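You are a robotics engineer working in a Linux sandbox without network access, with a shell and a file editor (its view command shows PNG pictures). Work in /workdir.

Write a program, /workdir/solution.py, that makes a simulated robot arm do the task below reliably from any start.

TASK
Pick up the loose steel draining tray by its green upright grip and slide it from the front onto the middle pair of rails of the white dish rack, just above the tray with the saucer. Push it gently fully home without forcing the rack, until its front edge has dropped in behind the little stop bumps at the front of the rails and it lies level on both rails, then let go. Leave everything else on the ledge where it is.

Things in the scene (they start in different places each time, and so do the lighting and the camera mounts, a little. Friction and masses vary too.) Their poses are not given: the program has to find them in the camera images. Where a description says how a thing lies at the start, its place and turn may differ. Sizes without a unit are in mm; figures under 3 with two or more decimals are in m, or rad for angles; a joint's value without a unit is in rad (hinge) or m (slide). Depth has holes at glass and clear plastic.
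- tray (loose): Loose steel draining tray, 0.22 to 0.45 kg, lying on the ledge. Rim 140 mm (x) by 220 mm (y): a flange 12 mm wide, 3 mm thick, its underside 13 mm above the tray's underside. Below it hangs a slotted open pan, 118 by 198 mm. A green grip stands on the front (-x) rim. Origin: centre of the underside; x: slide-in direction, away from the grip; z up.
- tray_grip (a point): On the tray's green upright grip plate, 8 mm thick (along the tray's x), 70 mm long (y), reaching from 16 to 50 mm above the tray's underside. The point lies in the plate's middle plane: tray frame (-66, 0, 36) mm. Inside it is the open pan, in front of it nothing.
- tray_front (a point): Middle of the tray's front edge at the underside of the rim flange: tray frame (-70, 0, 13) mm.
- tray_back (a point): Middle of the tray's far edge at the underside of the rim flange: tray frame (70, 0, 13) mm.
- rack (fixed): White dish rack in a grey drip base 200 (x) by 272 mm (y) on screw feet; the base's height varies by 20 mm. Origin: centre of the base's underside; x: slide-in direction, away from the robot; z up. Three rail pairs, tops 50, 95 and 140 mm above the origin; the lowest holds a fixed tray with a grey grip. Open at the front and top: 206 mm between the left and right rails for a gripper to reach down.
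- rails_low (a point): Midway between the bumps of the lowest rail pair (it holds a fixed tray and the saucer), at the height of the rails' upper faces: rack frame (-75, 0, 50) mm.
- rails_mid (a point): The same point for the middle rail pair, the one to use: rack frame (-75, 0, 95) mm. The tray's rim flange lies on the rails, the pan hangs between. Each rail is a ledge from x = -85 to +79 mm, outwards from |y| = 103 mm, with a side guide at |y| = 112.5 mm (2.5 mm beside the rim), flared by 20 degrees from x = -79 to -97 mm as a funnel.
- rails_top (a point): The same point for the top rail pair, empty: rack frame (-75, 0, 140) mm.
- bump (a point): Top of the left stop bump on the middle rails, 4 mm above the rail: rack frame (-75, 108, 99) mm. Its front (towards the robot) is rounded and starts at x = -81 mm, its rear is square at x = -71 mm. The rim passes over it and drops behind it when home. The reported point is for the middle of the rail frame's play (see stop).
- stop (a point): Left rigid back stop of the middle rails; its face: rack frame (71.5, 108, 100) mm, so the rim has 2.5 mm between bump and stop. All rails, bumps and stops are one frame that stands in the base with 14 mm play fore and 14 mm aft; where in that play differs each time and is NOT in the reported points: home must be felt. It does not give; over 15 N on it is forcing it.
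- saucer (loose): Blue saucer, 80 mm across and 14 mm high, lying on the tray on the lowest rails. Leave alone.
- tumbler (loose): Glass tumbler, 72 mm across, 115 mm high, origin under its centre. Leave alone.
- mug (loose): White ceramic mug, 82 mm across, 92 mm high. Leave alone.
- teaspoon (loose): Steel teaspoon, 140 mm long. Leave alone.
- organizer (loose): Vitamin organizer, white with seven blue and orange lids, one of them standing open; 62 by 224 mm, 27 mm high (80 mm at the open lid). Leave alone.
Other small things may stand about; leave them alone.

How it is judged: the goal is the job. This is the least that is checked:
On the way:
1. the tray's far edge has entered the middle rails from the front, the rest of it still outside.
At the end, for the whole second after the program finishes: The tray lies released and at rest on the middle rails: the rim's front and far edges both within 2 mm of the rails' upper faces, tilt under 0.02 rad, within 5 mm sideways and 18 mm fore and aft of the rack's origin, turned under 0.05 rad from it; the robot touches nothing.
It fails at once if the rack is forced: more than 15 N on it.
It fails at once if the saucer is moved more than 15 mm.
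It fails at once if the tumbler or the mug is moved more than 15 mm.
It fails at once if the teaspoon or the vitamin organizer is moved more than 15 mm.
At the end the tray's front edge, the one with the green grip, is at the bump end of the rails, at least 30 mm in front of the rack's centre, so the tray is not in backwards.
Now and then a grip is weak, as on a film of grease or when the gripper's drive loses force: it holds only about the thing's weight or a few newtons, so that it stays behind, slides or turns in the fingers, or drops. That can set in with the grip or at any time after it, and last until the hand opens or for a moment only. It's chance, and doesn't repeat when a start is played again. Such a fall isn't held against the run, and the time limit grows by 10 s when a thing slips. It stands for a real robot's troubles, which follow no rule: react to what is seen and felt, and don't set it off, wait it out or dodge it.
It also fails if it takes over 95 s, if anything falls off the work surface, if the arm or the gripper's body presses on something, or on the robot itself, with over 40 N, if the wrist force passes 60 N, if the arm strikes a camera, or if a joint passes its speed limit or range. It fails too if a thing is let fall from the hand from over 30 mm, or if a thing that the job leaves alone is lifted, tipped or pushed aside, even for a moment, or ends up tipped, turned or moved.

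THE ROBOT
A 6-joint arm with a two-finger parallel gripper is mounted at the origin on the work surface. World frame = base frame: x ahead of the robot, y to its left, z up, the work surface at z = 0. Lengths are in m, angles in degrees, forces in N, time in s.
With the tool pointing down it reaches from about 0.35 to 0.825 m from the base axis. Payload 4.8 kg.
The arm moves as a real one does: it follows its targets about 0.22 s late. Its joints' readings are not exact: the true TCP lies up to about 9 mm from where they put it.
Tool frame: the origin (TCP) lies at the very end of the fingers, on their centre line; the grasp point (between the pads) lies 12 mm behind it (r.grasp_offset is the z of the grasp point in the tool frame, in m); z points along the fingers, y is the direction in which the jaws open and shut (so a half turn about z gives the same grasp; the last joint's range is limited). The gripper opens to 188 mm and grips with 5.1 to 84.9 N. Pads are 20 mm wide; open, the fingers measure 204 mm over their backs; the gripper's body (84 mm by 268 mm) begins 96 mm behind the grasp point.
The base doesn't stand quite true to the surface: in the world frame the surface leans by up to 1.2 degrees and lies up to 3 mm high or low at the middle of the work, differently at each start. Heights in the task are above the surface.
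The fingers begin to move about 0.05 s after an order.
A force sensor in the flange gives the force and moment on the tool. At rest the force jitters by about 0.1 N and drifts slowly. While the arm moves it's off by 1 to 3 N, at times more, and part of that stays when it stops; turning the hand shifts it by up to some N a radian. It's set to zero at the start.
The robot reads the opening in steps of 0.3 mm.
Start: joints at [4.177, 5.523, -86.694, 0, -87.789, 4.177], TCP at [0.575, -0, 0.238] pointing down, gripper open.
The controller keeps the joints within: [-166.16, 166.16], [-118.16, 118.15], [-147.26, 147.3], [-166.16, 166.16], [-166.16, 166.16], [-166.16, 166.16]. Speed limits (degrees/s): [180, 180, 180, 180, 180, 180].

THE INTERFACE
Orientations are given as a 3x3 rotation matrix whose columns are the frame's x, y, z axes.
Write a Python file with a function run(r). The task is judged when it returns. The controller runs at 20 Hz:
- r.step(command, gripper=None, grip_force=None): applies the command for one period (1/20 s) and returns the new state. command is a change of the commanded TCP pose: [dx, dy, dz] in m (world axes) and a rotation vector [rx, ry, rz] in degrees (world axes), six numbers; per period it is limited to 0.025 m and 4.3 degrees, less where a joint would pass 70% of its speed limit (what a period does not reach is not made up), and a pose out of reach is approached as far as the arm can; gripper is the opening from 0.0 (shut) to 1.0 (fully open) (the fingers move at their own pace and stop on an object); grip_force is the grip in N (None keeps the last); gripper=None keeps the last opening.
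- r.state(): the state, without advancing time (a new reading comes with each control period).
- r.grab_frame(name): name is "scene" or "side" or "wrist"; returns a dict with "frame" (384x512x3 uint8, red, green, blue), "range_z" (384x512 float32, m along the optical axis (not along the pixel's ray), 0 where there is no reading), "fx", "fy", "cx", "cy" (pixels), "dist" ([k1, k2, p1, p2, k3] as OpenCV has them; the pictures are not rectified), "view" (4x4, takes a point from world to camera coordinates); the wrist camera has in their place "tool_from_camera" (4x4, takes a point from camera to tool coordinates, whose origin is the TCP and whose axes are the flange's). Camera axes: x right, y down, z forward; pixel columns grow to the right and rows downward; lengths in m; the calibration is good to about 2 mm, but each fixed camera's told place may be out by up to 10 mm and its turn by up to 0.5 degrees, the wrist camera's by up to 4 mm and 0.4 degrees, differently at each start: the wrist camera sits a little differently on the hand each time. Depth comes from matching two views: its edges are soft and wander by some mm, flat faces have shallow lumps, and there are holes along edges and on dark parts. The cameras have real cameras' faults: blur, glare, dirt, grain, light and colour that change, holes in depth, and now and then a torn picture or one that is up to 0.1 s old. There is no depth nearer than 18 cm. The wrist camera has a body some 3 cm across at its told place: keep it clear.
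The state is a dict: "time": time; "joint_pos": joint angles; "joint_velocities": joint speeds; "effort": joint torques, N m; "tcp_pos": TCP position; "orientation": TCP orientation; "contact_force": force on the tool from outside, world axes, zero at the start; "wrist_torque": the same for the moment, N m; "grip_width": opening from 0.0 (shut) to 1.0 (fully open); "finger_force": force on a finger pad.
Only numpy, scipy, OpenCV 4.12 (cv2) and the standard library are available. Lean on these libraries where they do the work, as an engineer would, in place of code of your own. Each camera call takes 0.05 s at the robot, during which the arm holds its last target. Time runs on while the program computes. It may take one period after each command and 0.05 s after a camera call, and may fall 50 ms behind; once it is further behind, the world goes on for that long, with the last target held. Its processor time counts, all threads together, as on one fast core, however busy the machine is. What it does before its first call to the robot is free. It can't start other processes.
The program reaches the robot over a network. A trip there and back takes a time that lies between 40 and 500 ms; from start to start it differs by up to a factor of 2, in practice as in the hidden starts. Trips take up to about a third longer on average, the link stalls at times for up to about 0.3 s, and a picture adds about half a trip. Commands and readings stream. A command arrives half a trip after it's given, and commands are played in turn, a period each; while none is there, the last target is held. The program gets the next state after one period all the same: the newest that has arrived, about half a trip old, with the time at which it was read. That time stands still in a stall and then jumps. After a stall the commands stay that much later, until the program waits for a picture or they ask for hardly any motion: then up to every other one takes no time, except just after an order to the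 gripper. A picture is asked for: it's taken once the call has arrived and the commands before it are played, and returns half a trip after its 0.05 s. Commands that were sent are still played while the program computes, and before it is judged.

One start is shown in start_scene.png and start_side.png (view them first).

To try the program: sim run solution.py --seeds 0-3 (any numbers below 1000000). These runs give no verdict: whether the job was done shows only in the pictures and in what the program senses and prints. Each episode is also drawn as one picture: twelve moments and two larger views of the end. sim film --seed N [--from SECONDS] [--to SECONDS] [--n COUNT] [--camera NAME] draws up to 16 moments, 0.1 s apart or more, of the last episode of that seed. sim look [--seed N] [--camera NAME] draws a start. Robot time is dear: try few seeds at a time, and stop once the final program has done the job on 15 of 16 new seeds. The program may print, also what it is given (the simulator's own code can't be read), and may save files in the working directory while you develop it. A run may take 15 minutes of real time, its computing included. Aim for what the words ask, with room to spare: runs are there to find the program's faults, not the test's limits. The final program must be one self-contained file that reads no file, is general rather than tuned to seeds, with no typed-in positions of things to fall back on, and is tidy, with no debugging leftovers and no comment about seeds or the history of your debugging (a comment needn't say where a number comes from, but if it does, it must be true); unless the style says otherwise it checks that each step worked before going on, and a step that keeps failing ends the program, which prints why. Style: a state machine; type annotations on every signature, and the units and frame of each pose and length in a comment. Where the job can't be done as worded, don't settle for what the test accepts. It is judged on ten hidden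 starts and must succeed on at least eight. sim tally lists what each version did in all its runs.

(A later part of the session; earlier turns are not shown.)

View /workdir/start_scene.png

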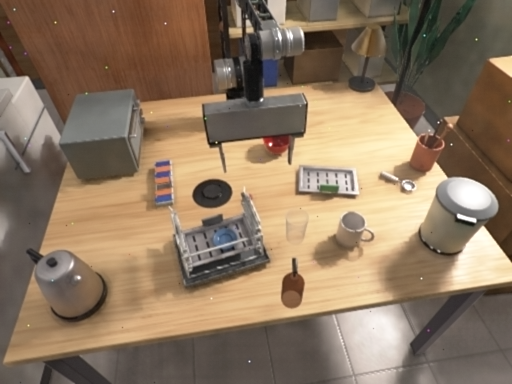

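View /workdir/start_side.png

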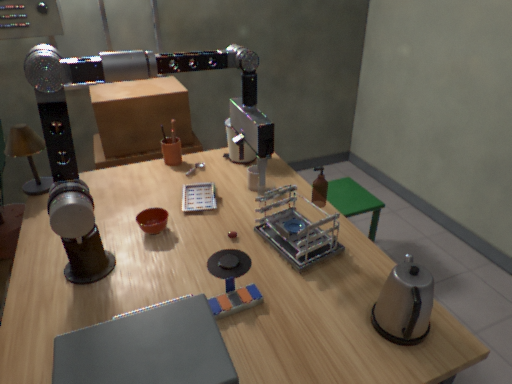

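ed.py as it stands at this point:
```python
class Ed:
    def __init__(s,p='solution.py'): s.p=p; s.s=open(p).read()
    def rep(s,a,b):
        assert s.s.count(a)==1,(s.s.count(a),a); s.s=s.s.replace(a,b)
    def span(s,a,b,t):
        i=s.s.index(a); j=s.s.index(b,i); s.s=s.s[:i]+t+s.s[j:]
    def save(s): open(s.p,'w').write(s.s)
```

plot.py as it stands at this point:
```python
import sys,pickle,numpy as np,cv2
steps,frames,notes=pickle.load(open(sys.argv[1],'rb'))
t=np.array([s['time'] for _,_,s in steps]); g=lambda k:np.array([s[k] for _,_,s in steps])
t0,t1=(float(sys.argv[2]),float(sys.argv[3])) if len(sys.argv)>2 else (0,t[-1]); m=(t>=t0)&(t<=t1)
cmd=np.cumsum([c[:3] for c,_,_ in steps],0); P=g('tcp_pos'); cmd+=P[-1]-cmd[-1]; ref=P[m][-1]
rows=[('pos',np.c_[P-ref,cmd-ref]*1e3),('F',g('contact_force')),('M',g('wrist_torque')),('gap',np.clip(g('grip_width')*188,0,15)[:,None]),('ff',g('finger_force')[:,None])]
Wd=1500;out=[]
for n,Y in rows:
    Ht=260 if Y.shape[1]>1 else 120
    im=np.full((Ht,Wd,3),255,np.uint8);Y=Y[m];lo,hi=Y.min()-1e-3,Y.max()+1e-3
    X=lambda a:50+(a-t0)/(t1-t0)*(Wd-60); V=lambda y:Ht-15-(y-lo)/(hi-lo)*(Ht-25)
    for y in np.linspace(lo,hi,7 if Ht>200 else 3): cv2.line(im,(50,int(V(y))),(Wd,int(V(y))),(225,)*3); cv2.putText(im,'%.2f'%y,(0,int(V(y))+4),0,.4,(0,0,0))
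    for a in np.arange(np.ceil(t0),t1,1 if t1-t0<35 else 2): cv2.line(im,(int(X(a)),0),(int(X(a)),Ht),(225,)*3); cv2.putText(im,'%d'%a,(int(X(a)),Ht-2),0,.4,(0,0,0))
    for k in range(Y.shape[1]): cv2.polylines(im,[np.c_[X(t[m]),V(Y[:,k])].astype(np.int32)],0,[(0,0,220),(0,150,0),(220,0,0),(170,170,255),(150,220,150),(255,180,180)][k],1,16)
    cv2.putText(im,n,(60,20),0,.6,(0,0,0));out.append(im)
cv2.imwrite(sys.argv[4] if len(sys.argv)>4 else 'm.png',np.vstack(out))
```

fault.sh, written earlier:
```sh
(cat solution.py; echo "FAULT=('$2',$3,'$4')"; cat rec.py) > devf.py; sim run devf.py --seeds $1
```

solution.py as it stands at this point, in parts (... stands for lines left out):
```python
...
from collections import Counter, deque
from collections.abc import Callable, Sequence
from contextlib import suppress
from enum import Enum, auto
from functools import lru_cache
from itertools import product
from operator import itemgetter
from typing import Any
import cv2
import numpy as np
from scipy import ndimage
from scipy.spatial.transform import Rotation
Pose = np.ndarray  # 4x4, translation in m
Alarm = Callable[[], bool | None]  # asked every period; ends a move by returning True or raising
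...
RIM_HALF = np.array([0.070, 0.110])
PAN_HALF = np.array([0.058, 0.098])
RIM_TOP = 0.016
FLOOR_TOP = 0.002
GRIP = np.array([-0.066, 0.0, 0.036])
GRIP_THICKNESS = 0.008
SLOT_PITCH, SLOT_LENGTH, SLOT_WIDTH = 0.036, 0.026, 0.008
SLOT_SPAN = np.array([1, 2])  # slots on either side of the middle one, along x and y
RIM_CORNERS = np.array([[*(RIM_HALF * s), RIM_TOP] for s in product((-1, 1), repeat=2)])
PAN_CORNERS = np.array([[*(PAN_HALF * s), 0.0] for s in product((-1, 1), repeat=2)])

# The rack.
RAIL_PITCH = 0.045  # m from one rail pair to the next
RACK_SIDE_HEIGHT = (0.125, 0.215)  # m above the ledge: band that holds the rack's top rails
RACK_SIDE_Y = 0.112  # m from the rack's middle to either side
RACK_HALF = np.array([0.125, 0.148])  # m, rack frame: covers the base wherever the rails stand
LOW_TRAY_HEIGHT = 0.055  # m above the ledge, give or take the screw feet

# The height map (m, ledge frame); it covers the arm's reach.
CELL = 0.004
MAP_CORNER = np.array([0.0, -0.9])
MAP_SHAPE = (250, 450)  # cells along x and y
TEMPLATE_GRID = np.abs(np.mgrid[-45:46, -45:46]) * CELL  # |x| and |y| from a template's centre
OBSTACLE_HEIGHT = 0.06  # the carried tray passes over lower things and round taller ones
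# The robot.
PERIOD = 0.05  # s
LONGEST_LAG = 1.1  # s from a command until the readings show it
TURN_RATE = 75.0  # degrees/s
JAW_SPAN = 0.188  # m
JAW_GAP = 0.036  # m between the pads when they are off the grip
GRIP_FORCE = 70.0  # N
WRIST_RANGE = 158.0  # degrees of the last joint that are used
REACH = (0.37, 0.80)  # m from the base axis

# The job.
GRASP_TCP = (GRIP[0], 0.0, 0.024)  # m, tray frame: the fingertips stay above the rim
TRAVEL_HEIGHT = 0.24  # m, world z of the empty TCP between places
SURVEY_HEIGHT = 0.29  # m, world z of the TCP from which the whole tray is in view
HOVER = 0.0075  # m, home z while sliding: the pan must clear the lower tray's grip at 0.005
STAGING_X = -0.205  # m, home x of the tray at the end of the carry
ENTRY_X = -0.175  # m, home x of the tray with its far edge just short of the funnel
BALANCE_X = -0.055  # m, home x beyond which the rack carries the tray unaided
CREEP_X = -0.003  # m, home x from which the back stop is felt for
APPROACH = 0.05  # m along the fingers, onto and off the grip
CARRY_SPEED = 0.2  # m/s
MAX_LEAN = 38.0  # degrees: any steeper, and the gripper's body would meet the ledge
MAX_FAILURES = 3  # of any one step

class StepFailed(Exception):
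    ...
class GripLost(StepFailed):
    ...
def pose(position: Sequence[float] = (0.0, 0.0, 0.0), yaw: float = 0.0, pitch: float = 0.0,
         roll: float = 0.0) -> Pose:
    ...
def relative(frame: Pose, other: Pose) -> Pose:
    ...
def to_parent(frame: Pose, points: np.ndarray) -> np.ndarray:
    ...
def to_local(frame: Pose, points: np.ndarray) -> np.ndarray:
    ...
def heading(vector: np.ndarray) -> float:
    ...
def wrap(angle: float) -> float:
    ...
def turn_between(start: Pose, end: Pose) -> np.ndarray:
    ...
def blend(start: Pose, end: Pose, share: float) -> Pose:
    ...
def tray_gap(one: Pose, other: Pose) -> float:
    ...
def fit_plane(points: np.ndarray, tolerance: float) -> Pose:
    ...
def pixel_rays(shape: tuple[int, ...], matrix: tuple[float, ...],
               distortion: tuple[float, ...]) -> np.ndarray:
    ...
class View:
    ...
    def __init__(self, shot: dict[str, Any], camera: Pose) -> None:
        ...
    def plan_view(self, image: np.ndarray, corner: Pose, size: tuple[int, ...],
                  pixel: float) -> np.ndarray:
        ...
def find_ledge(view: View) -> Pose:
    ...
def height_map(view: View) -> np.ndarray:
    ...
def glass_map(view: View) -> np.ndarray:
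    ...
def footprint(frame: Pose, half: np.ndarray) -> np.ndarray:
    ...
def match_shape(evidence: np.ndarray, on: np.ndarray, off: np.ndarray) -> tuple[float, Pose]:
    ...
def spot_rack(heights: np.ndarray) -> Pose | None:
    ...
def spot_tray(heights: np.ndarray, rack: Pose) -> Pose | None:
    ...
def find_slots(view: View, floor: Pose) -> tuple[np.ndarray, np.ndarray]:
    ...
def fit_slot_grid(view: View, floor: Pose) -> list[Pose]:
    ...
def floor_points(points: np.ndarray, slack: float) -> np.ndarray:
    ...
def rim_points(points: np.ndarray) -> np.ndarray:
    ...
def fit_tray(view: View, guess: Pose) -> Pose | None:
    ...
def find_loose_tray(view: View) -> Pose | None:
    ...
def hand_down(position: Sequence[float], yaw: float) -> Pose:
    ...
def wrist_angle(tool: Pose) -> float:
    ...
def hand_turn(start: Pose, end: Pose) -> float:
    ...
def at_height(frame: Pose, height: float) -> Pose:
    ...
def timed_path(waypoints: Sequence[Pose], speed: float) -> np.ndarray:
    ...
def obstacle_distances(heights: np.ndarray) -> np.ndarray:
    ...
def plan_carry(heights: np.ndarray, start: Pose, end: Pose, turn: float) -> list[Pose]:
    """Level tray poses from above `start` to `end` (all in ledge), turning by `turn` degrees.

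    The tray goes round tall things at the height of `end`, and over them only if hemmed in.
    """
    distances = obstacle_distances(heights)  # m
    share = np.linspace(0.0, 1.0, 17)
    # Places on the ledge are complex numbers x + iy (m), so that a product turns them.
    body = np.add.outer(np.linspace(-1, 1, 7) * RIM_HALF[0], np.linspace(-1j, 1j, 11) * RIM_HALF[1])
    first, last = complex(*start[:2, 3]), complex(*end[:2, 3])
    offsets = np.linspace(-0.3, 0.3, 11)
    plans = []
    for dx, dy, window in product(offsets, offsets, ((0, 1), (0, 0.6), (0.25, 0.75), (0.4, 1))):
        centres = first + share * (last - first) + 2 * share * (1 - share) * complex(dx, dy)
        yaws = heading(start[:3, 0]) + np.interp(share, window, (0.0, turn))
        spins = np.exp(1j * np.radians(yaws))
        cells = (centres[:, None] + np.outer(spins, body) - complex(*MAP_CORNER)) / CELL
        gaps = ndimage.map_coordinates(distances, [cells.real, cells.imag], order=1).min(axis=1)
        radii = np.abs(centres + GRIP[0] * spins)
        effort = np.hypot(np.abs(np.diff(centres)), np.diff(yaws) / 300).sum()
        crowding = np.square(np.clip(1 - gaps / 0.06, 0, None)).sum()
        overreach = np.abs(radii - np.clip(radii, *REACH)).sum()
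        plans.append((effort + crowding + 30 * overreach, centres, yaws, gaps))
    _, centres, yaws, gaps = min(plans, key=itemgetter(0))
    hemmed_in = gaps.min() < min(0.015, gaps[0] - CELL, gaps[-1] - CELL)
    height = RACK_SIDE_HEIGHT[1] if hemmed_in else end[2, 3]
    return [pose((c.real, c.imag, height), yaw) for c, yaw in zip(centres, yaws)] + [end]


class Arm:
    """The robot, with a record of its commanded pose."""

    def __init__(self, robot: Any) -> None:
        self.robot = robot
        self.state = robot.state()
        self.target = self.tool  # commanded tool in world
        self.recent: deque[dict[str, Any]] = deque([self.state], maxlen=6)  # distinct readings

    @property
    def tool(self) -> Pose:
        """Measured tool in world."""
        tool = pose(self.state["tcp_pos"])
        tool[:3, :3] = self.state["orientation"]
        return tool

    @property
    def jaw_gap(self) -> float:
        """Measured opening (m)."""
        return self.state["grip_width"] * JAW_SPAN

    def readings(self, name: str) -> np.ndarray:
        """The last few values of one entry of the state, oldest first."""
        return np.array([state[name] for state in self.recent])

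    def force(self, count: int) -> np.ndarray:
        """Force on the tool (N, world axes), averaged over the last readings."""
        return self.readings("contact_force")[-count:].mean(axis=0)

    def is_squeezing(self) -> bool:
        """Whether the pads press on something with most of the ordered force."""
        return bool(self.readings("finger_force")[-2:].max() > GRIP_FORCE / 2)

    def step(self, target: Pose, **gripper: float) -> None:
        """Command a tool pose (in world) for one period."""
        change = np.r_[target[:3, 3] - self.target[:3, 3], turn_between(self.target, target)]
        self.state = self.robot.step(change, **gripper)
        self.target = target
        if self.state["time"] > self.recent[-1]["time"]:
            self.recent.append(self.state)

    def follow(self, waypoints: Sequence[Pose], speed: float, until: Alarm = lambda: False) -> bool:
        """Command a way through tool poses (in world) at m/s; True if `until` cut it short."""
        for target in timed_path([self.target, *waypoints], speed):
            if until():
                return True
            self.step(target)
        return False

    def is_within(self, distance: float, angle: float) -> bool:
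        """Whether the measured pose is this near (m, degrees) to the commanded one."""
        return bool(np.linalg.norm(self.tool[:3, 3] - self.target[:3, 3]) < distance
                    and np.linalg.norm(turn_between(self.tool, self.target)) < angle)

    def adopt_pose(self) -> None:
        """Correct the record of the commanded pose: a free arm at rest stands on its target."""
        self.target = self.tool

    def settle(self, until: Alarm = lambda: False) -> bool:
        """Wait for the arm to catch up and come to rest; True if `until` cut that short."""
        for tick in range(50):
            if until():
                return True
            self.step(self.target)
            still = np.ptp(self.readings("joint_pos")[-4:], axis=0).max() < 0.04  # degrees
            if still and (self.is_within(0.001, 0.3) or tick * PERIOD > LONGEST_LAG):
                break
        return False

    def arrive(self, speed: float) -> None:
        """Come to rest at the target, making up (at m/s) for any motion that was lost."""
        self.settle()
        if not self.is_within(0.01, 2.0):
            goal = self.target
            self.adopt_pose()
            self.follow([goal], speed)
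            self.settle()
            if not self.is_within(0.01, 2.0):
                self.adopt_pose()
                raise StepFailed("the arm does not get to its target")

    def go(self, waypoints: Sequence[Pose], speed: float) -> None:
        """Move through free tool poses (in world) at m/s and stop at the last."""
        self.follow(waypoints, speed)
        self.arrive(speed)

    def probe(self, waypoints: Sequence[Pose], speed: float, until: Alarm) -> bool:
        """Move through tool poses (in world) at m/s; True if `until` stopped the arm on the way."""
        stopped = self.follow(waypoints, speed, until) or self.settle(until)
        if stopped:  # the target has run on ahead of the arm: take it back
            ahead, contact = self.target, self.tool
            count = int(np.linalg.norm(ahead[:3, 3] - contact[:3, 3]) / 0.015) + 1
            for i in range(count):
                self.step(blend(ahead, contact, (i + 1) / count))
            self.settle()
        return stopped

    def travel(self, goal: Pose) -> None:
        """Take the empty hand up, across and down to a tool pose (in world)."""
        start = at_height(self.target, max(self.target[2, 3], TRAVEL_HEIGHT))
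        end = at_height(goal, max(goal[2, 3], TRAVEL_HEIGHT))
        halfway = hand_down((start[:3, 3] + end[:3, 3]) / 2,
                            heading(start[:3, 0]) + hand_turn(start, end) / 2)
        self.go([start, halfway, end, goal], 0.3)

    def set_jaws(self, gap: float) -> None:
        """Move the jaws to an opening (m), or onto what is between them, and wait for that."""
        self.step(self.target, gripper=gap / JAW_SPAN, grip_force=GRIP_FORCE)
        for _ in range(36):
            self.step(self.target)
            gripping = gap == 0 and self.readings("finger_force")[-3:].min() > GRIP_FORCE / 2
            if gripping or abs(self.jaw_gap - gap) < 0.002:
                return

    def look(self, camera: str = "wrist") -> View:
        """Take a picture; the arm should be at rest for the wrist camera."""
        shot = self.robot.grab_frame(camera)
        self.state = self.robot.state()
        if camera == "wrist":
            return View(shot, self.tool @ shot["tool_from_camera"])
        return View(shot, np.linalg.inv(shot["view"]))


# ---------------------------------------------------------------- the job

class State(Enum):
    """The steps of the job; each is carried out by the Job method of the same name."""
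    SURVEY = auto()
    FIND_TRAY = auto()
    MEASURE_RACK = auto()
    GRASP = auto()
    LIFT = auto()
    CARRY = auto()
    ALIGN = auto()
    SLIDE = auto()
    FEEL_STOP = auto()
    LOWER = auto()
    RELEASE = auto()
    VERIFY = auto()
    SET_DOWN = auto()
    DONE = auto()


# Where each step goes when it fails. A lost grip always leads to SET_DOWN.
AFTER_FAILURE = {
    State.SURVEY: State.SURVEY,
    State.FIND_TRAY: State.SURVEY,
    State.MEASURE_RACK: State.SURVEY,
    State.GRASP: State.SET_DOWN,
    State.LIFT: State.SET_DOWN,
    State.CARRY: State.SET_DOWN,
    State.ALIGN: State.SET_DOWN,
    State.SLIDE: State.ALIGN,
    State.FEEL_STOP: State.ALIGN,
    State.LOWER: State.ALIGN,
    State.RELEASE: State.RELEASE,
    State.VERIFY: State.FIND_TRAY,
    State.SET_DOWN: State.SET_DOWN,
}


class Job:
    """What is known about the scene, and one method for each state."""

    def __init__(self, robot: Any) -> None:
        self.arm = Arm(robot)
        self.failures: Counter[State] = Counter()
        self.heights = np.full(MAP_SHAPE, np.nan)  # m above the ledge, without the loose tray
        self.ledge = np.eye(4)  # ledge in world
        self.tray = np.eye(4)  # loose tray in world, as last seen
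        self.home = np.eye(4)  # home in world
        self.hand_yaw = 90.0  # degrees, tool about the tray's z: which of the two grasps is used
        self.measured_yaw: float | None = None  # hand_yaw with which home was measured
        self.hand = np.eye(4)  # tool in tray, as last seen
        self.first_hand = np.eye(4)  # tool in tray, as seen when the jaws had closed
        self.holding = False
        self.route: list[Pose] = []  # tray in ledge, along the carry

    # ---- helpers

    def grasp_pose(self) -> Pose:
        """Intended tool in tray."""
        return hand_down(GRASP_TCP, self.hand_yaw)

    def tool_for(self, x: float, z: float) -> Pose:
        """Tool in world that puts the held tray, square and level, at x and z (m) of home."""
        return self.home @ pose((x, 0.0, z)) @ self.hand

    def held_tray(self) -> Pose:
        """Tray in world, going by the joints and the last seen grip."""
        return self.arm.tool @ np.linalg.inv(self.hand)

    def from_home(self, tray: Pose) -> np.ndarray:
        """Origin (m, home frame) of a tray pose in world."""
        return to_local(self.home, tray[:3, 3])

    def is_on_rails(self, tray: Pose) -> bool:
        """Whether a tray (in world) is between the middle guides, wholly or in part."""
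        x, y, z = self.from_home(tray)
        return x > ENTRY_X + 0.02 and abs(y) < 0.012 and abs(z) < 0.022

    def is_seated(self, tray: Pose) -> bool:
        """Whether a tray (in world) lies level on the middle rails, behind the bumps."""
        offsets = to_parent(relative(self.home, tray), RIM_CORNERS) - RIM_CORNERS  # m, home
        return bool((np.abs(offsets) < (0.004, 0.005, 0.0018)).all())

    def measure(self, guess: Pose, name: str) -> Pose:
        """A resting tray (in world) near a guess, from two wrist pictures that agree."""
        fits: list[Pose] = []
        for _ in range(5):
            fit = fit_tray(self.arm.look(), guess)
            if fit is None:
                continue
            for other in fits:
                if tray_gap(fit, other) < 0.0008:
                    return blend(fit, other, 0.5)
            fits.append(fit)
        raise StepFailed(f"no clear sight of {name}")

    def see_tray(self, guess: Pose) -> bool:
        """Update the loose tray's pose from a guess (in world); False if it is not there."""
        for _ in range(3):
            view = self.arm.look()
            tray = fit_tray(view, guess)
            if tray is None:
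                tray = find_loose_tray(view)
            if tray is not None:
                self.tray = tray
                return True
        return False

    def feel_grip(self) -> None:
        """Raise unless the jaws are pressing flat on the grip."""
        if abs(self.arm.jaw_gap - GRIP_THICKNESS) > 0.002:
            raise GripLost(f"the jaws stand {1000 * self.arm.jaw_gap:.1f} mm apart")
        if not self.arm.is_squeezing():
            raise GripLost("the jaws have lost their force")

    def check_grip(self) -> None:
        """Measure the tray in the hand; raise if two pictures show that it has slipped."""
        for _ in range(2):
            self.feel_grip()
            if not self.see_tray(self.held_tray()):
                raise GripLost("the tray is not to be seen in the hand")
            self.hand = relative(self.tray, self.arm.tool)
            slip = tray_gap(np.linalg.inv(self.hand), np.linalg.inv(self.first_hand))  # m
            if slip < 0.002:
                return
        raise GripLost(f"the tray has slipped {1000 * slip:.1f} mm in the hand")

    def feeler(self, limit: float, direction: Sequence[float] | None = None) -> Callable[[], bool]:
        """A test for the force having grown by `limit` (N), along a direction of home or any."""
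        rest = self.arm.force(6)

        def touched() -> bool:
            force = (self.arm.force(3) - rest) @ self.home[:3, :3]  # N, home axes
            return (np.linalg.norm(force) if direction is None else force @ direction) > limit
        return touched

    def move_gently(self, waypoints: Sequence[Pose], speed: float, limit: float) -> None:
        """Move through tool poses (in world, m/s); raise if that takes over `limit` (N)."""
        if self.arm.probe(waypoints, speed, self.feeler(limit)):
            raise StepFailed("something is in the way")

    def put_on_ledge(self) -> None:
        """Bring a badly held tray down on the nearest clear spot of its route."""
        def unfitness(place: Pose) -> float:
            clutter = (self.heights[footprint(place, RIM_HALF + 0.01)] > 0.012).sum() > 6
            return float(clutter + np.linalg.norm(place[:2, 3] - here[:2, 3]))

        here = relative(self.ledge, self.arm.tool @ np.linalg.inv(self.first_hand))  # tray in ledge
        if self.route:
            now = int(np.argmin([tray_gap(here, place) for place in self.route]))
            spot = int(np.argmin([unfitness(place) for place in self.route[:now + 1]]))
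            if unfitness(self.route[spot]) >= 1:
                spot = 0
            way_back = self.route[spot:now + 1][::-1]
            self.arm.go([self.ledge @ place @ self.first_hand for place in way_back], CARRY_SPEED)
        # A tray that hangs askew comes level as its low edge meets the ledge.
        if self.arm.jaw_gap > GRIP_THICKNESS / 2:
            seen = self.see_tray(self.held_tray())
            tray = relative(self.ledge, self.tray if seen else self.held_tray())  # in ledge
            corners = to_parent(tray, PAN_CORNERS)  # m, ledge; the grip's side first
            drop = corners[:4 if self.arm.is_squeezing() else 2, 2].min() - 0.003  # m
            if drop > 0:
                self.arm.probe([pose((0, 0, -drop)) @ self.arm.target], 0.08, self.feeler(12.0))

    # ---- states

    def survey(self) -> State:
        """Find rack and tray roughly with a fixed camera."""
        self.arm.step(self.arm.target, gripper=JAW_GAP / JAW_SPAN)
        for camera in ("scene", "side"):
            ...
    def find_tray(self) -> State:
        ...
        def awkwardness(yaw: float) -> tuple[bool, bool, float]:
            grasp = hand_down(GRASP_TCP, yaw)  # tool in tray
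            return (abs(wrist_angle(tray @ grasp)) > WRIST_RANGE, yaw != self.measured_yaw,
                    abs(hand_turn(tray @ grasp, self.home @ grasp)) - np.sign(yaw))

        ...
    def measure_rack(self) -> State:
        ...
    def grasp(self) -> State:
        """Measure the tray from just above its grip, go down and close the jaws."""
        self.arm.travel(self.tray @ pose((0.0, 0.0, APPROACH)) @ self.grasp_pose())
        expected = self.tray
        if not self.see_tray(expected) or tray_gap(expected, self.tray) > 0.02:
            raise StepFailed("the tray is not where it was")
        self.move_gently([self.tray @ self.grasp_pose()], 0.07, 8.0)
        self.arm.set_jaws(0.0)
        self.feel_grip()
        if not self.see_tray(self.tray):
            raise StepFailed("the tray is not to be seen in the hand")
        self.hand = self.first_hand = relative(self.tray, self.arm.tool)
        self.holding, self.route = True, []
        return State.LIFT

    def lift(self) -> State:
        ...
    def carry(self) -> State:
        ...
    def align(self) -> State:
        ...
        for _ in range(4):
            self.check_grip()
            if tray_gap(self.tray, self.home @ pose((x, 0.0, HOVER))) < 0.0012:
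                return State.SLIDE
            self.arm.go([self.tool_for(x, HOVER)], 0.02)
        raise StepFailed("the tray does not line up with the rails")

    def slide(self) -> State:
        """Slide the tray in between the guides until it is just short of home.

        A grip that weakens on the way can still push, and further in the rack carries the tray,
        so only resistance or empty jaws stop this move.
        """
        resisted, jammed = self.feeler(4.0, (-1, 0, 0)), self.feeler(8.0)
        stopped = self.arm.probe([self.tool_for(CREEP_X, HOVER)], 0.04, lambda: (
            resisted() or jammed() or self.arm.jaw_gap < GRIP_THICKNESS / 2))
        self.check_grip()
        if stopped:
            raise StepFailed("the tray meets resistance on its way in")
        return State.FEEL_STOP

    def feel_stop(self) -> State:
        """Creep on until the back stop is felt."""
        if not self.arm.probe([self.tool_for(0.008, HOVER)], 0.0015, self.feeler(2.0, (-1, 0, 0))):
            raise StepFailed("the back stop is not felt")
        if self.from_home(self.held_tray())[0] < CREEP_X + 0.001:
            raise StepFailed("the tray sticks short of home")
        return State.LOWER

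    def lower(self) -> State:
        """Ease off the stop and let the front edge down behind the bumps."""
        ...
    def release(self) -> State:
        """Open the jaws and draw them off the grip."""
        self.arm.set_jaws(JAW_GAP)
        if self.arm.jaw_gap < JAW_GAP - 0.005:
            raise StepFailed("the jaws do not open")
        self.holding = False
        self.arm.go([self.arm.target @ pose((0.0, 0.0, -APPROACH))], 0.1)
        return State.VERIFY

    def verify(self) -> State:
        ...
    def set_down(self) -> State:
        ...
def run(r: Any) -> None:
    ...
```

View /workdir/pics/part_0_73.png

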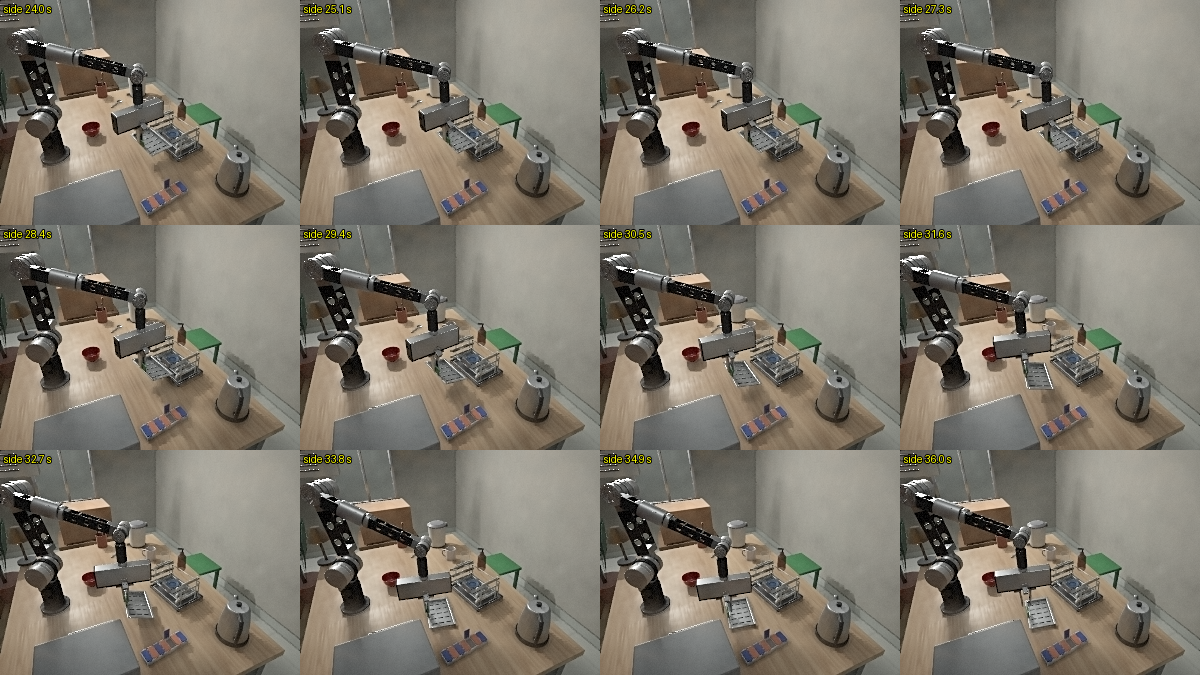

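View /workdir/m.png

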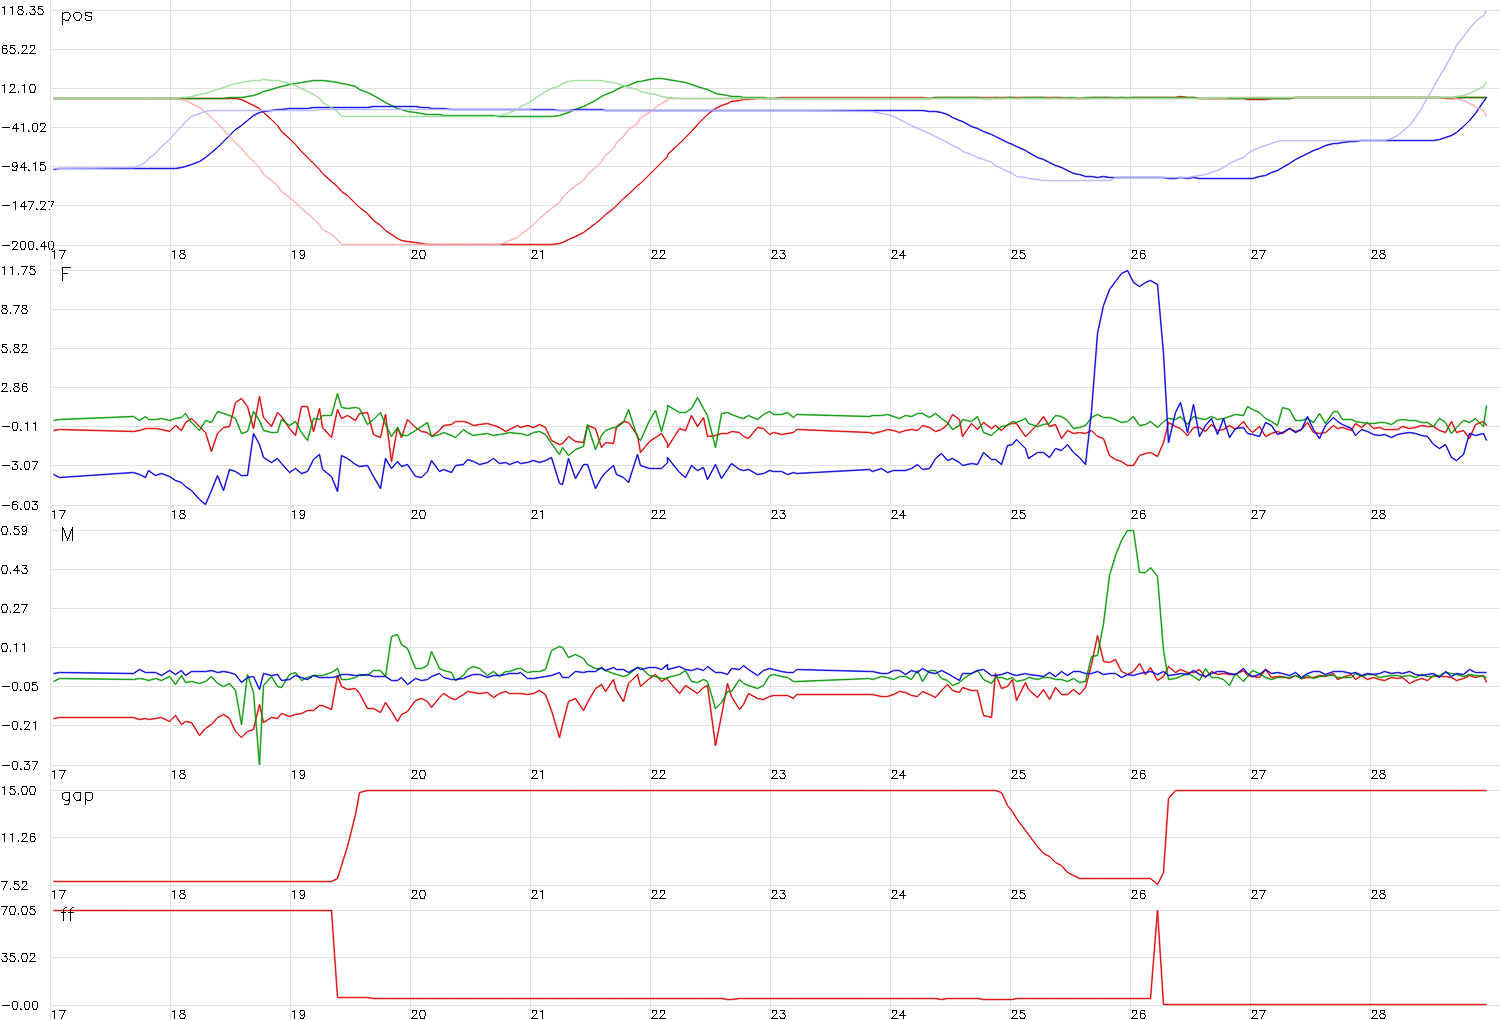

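```bash
cd /workdir; python3 - <<'E'
from ed import Ed
e=Ed()
e.span('    def put_on_ledge(','    # ---- states','''    def retrace_route(self) -> Pose:
        """Go back along the carry to the last clear spot; the tray (in world) as it would lie."""
        here = relative(self.ledge, self.arm.tool @ np.linalg.inv(self.first_hand))  # tray in ledge
        now = int(np.argmin([tray_gap(here, place) for place in self.route]))
        spot = now
        while spot > 0 and (self.heights[footprint(self.route[spot], RIM_HALF + 0.01)] > 0.01).sum() > 8:
            spot -= 1
        headroom = pose((0.0, 0.0, 0.0 if self.arm.is_squeezing() else 0.04))  # m, if it hangs low
        self.arm.go([headroom @ self.ledge @ place @ self.first_hand
                     for place in reversed(self.route[spot:now + 1])], CARRY_SPEED)
        return self.ledge @ at_height(self.route[spot], 0.0) if spot else self.picked_from

    def put_on_ledge(self) -> None:
        """Bring a badly held tray down to just above a clear spot."""
        rest = self.retrace_route() if self.route else self.picked_from  # tray in world
        if self.arm.jaw_gap < GRIP_THICKNESS / 2:
            return
        tray = self.tray if self.see_tray(self.held_tray()) else self.held_tray()  # in world
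        # In slack jaws the tray swings level as its low edge lands, so only its grip counts.
        marks = RIM_CORNERS if self.arm.is_squeezing() else GRIP[None]  # m, tray
        drop = (to_parent(tray, marks) - to_parent(rest, marks))[:, 2].min() - 0.005  # m
        if drop > 0:
            self.arm.probe([pose((0.0, 0.0, -drop)) @ self.arm.target], 0.1, self.feeler(10.0))

''')
e.span('PAN_CORNERS =','\n# The rack','')
e.rep('''        self.holding = False
        self.route:''','''        self.picked_from = np.eye(4)  # tray in world, when the jaws had closed
        self.holding = False
        self.route:''')
e.rep('self.holding, self.route = True, []','self.holding, self.picked_from, self.route = True, self.tray, []')
e.span('    def slide(','    def feel_stop(','''    def slide(self) -> State:
        """Slide the tray in between the guides until it is just short of home."""
        resisted, jammed = self.feeler(3.5, (-1, 0, 0)), self.feeler(8.0)

        def trouble() -> bool:
            # Slack jaws let the pan sag against the lower tray's grip. Once it is over that
            # grip they can still push, and further in the rack carries the tray.
            sagging = not self.arm.is_squeezing() and self.from_home(self.held_tray())[0] < INSIDE_X
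            return sagging or resisted() or jammed() or self.arm.jaw_gap < GRIP_THICKNESS / 2

        inside = max(INSIDE_X + 0.005, self.from_home(self.held_tray())[0])  # m, home x
        self.arm.follow([self.tool_for(inside, HOVER)], 0.025, trouble)
        stopped = self.arm.probe([self.tool_for(CREEP_X, HOVER)], 0.045, trouble)
        self.check_grip()
        if stopped:
            raise StepFailed("the tray meets resistance on its way in")
        return State.FEEL_STOP

''')
e.rep('BALANCE_X =',"INSIDE_X = -0.122  # m, home x at which the pan is over the lower tray's grip\nBALANCE_X =")
e.rep('WRIST_RANGE = 158.0  # degrees of the last joint that are used','WRIST_RANGE = 130.0  # degrees of the last joint at a grasp; the rest is kept for the carry')
e.rep('''            return (abs(wrist_angle(tray @ grasp)) > WRIST_RANGE, yaw != self.measured_yaw,
                    abs(hand_turn(tray @ grasp, self.home @ grasp)) - np.sign(yaw))''','''            twist = abs(wrist_angle(tray @ grasp))
            return (twist > WRIST_RANGE, yaw != self.measured_yaw,
                    abs(hand_turn(tray @ grasp, self.home @ grasp)) + twist / 4)''')
e.save()
E
bash fault.sh 22 slide 3.5 weak; bash fault.sh 45 align 0 drop;  bash fault.sh 64 slide 3.0 drop
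```

```text
seed 22: stopped at 115.01 s: out of time (115.01 s, 1.19 s of it while the program computed)
  peaks (forces smoothed over 0.04 s; joint_speed as a share of its limit): {'wrist_N': 18.27, 'joint_speed': 0.24}
  printed:
      4.4 find_tray tray [446.36 306.07 -8.32 79.12 0.69 0.61] yaw -90
      9.6 measure_rack home [ 679.87 -203.76 83.54 4.28 0.96 -0.18]
     17.3 grasp inhand [-1.07 0.31 0.08 0.13 0.04 -0.03]
     19.3 lift inhand [-1.15 0.32 -0.11 0.14 0.15 -0.04]
     24.4 carry z 0.098
     25.6 align inhand [-1.21 0.59 -3.85 0.18 0.19 0.13] at [-175.06 0.32 3.76 0.04 0.04 0.17] F [0. 0. 0.]
    ALIGN failed at 25.6 s: the tray has slipped 4.4 mm in the hand
     33.9 set_down 
     36.9 find_tray tray [430.74 102.33 -6.26 16.87 1.1 -0.31] yaw -90
     43.5 grasp inhand [-1.1 0.02 0.11 0.16 0.08 0.02]
     45.6 lift inhand [-1.18 0.02 -0.08 0.19 0.16 -0.01]
     49.6 carry z 0.098
     50.2 align inhand [-1.18 0.06 -0.12 0.23 0.16 -0.01] at [-175. 0.03 7.44 0.03 -0. 0. ] F [0. 0. 0.]
    FAULT ('slide', 3.5, 'weak') 53.7333 [-108.23   -0.12    7.54   -0.01   -0.01   -0.01]
     56.5 slide inhand [-1.18 0.06 -0.12 0.23 0.16 -0.01] at [-3.16 0.08 7.47 -0.01 0. 0.02] F [ 1.54 -0.61 0.17] |y|0.2 z 7.4..7.7
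    SLIDE failed at 56.5 s: the jaws have lost their force
     59.0 set_down 
     62.0 find_tray tray [ 678.22 -205.1 85.86 4.4 2.55 -0.26] yaw -90
     68.1 grasp inhand [-1.16 0.25 0.06 0.14 0.07 0.01]
     70.1 lift inhand [-1.16 0.25 0.06 0.14 0.07 0.01]
    LIFT failed at 70.1 s: something is in the way
     73.5 set_down 
     76.7 find_tray tray [ 677.44 -205.28 85.91 4.55 2.62 -0.23] yaw -90
     82.7 grasp inhand [-1.19 0.33 -0.08 0.15 0.11 0.02]
     84.2 lift inhand [-1.19 0.33 -0.08 0.15 0.11 0.02]
     84.2 align inhand [-1.19 0.33 -0.08 0.15 0.11 0.02] at [-4.15 0.22 7.23 -0. 0.12 0.04] F [0. 0. 0.]
    ALIGN failed at 84.2 s: the jaws have lost their force
     86.7 set_down 
     89.3 find_tray tray [ 676.56 -206.22 86.14 4.44 2.69 -0.25] yaw -90
     95.6 grasp inhand [-1.13 -0.2 -0.02 0.08 0.03 -0. ]
     97.4 lift inhand [-1.13 -0.2 -0.02 0.08 0.03 -0. ]
    LIFT failed at 97.4 s: something is in the way
     99.8 set_down 
    103.0 find_tray tray [ 676.49 -205.94 86.12 4.5 2.7 -0.18] yaw -90
    108.9 grasp inhand [-1.11 0.38 0.19 0.09 -0.01 0.06]
    110.7 lift inhand [-1.11 0.38 0.19 0.09 -0.01 0.06]
    114.6 align inhand [-1.17 0.44 0.06 0.1 0.05 0.04] at [-14.79 0.05 7.07 0.06 0.26 -0.06] F [ 9.78 -3.85 -4.23]
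    data/run_652825_1939.pkl
seed 22 drawn, picture: /workdir/pics/film_20_22.png
1 run
seed 45: ran (44.43 s, 0.74 s of it while the program computed)
  peaks (forces smoothed over 0.04 s; joint_speed as a share of its limit): {'wrist_N': 5.44, 'joint_speed': 0.38}
  printed:
      3.7 find_tray tray [ 562.86 195.55 -4.5 -173.33 -0.86 0.11] yaw -90
      7.8 measure_rack home [ 693.55 -157.59 100.67 7.65 0.95 0.4 ]
     15.8 grasp inhand [-0.51 0.05 0.05 -0.03 0.02 -0.04]
     17.7 lift inhand [-0.64 0.06 -0.23 -0.05 0.21 -0.05]
     23.2 carry z 0.113
     23.7 align inhand [-0.65 -0.22 -0.1 -0.05 0.24 -0.02] at [-175.01 -0.21 7.61 0.01 0.04 0.04] F [0. 0. 0.]
     30.3 slide inhand [-0.61 -0.2 -0.21 0.03 0.24 -0.03] at [-3.06 -0.07 7.32 0.07 0. -0.01] F [0.99 0.42 1.22] |y|0.6 z 7.3..7.7
     34.2 feel_stop at [ 0.98 0.03 7.07 0.15 0.12 -0. ] F [-3.55 0.36 0.94] |y|0.4 z 6.9..7.5
     39.9 lower at [ 0.22 -0.08 0.34 -0.01 -0.02 0. ] F [ 3.49 -0.53 -0.45] |y|0.7 z 0.3..7.2
     43.0 verify final [ 0.31 -0.1 0.3 -0.05 -0.01 -0.08]
    The tray lies home on the middle rails.
    data/run_117227_756.pkl
seed 45 drawn, picture: /workdir/pics/film_21_45.png
1 run
seed 64: ran (68.8 s, 0.89 s of it while the program computed)
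  peaks (forces smoothed over 0.04 s; joint_speed as a share of its limit): {'wrist_N': 5.72, 'joint_speed': 0.45}
  printed:
      3.7 find_tray tray [582.19 158.51 -11.66 115.68 -0.74 1.7 ] yaw -90
      8.5 measure_rack home [ 729.14 -160.59 78.07 -3.71 1.39 0.17]
     16.3 grasp inhand [ 1.27 0.04 0.18 0.11 -0.06 0.01]
     18.3 lift inhand [ 1.13 -0.28 -0.03 0.12 0.04 -0.4 ]
     22.8 carry z 0.100
     23.3 align inhand [ 1.05 -0.72 0.04 0.09 0.04 -0.43] at [-175.11 -0.4 7.56 -0.03 0.01 -0.03] F [0. 0. 0.]
    FAULT ('slide', 3.0, 'drop') 26.3833 [-118.55    0.06    7.46    0.      0.      0.02]
     28.8 slide inhand [ 1.05 -0.72 0.04 0.09 0.04 -0.43] at [-78.87 -0.11 7.55 0.01 0.02 -0. ] F [2.12 0.08 4.77] |y|2.3 z 6.1..8.9
    SLIDE failed at 28.8 s: the jaws stand 0.5 mm apart
     31.2 set_down 
     33.9 find_tray tray [ 593.86 -153.21 12.97 -3.37 -22.95 0.09] yaw -90
     40.4 grasp inhand [ 1.13 -0.27 0.3 0.15 -0.19 -0.04]
     43.2 lift inhand [ 1.04 -0.26 0.03 0.2 0.01 -0.06]
     47.0 carry z 0.100
     47.5 align inhand [ 1.12 -0.36 -0.02 0.1 0.01 -0.06] at [-174.89 -0.08 7.49 -0.09 -0.01 0. ] F [0. 0. 0.]
     54.4 slide inhand [ 1.12 -0.36 -0.13 0.13 0.01 -0.06] at [-3.02 -0.15 7.42 0.04 0.01 -0.02] F [0.54 0.16 1.26] |y|0.3 z 7.3..7.6
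     57.9 feel_stop at [0.46 0.06 7.07 0.08 0.1 0.02] F [-3.19 0.26 0.32] |y|0.7 z 6.9..7.6
     63.9 lower at [-0.29 -0.07 0.07 0.02 -0. -0.02] F [-3.43 0.44 0.85] |y|0.4 z -0.0..7.3
     67.3 verify final [-0.11 0.11 -0.01 -0.02 0.02 0. ]
    The tray lies home on the middle rails.
    data/run_384806_1149.pkl
seed 64 drawn, picture: /workdir/pics/film_22_64.png
1 run
```

```bash
cd /workdir; python3 plot.py data/run_652825_1939.pkl 67 72 m.png;  python3 plot.py data/run_652825_1939.pkl 108 115 m2.png; python3 -c "
import pickle,cv2,numpy as np
s,fr,_=pickle.load(open('data/run_652825_1939.pkl','rb'))
f=[f for f in fr if 61<f['state']['time']<69 or f['state']['time']>110][:4]
cv2.imwrite('m3.png',cv2.resize(np.vstack([np.hstack([x['frame'][...,::-1] for x in f[i:i+2]]) for i in (0,2)]),None,fx=1.6,fy=1.6,interpolation=cv2.INTER_CUBIC))"
```

View /workdir/m.png

View /workdir/m2.png

View /workdir/m3.png

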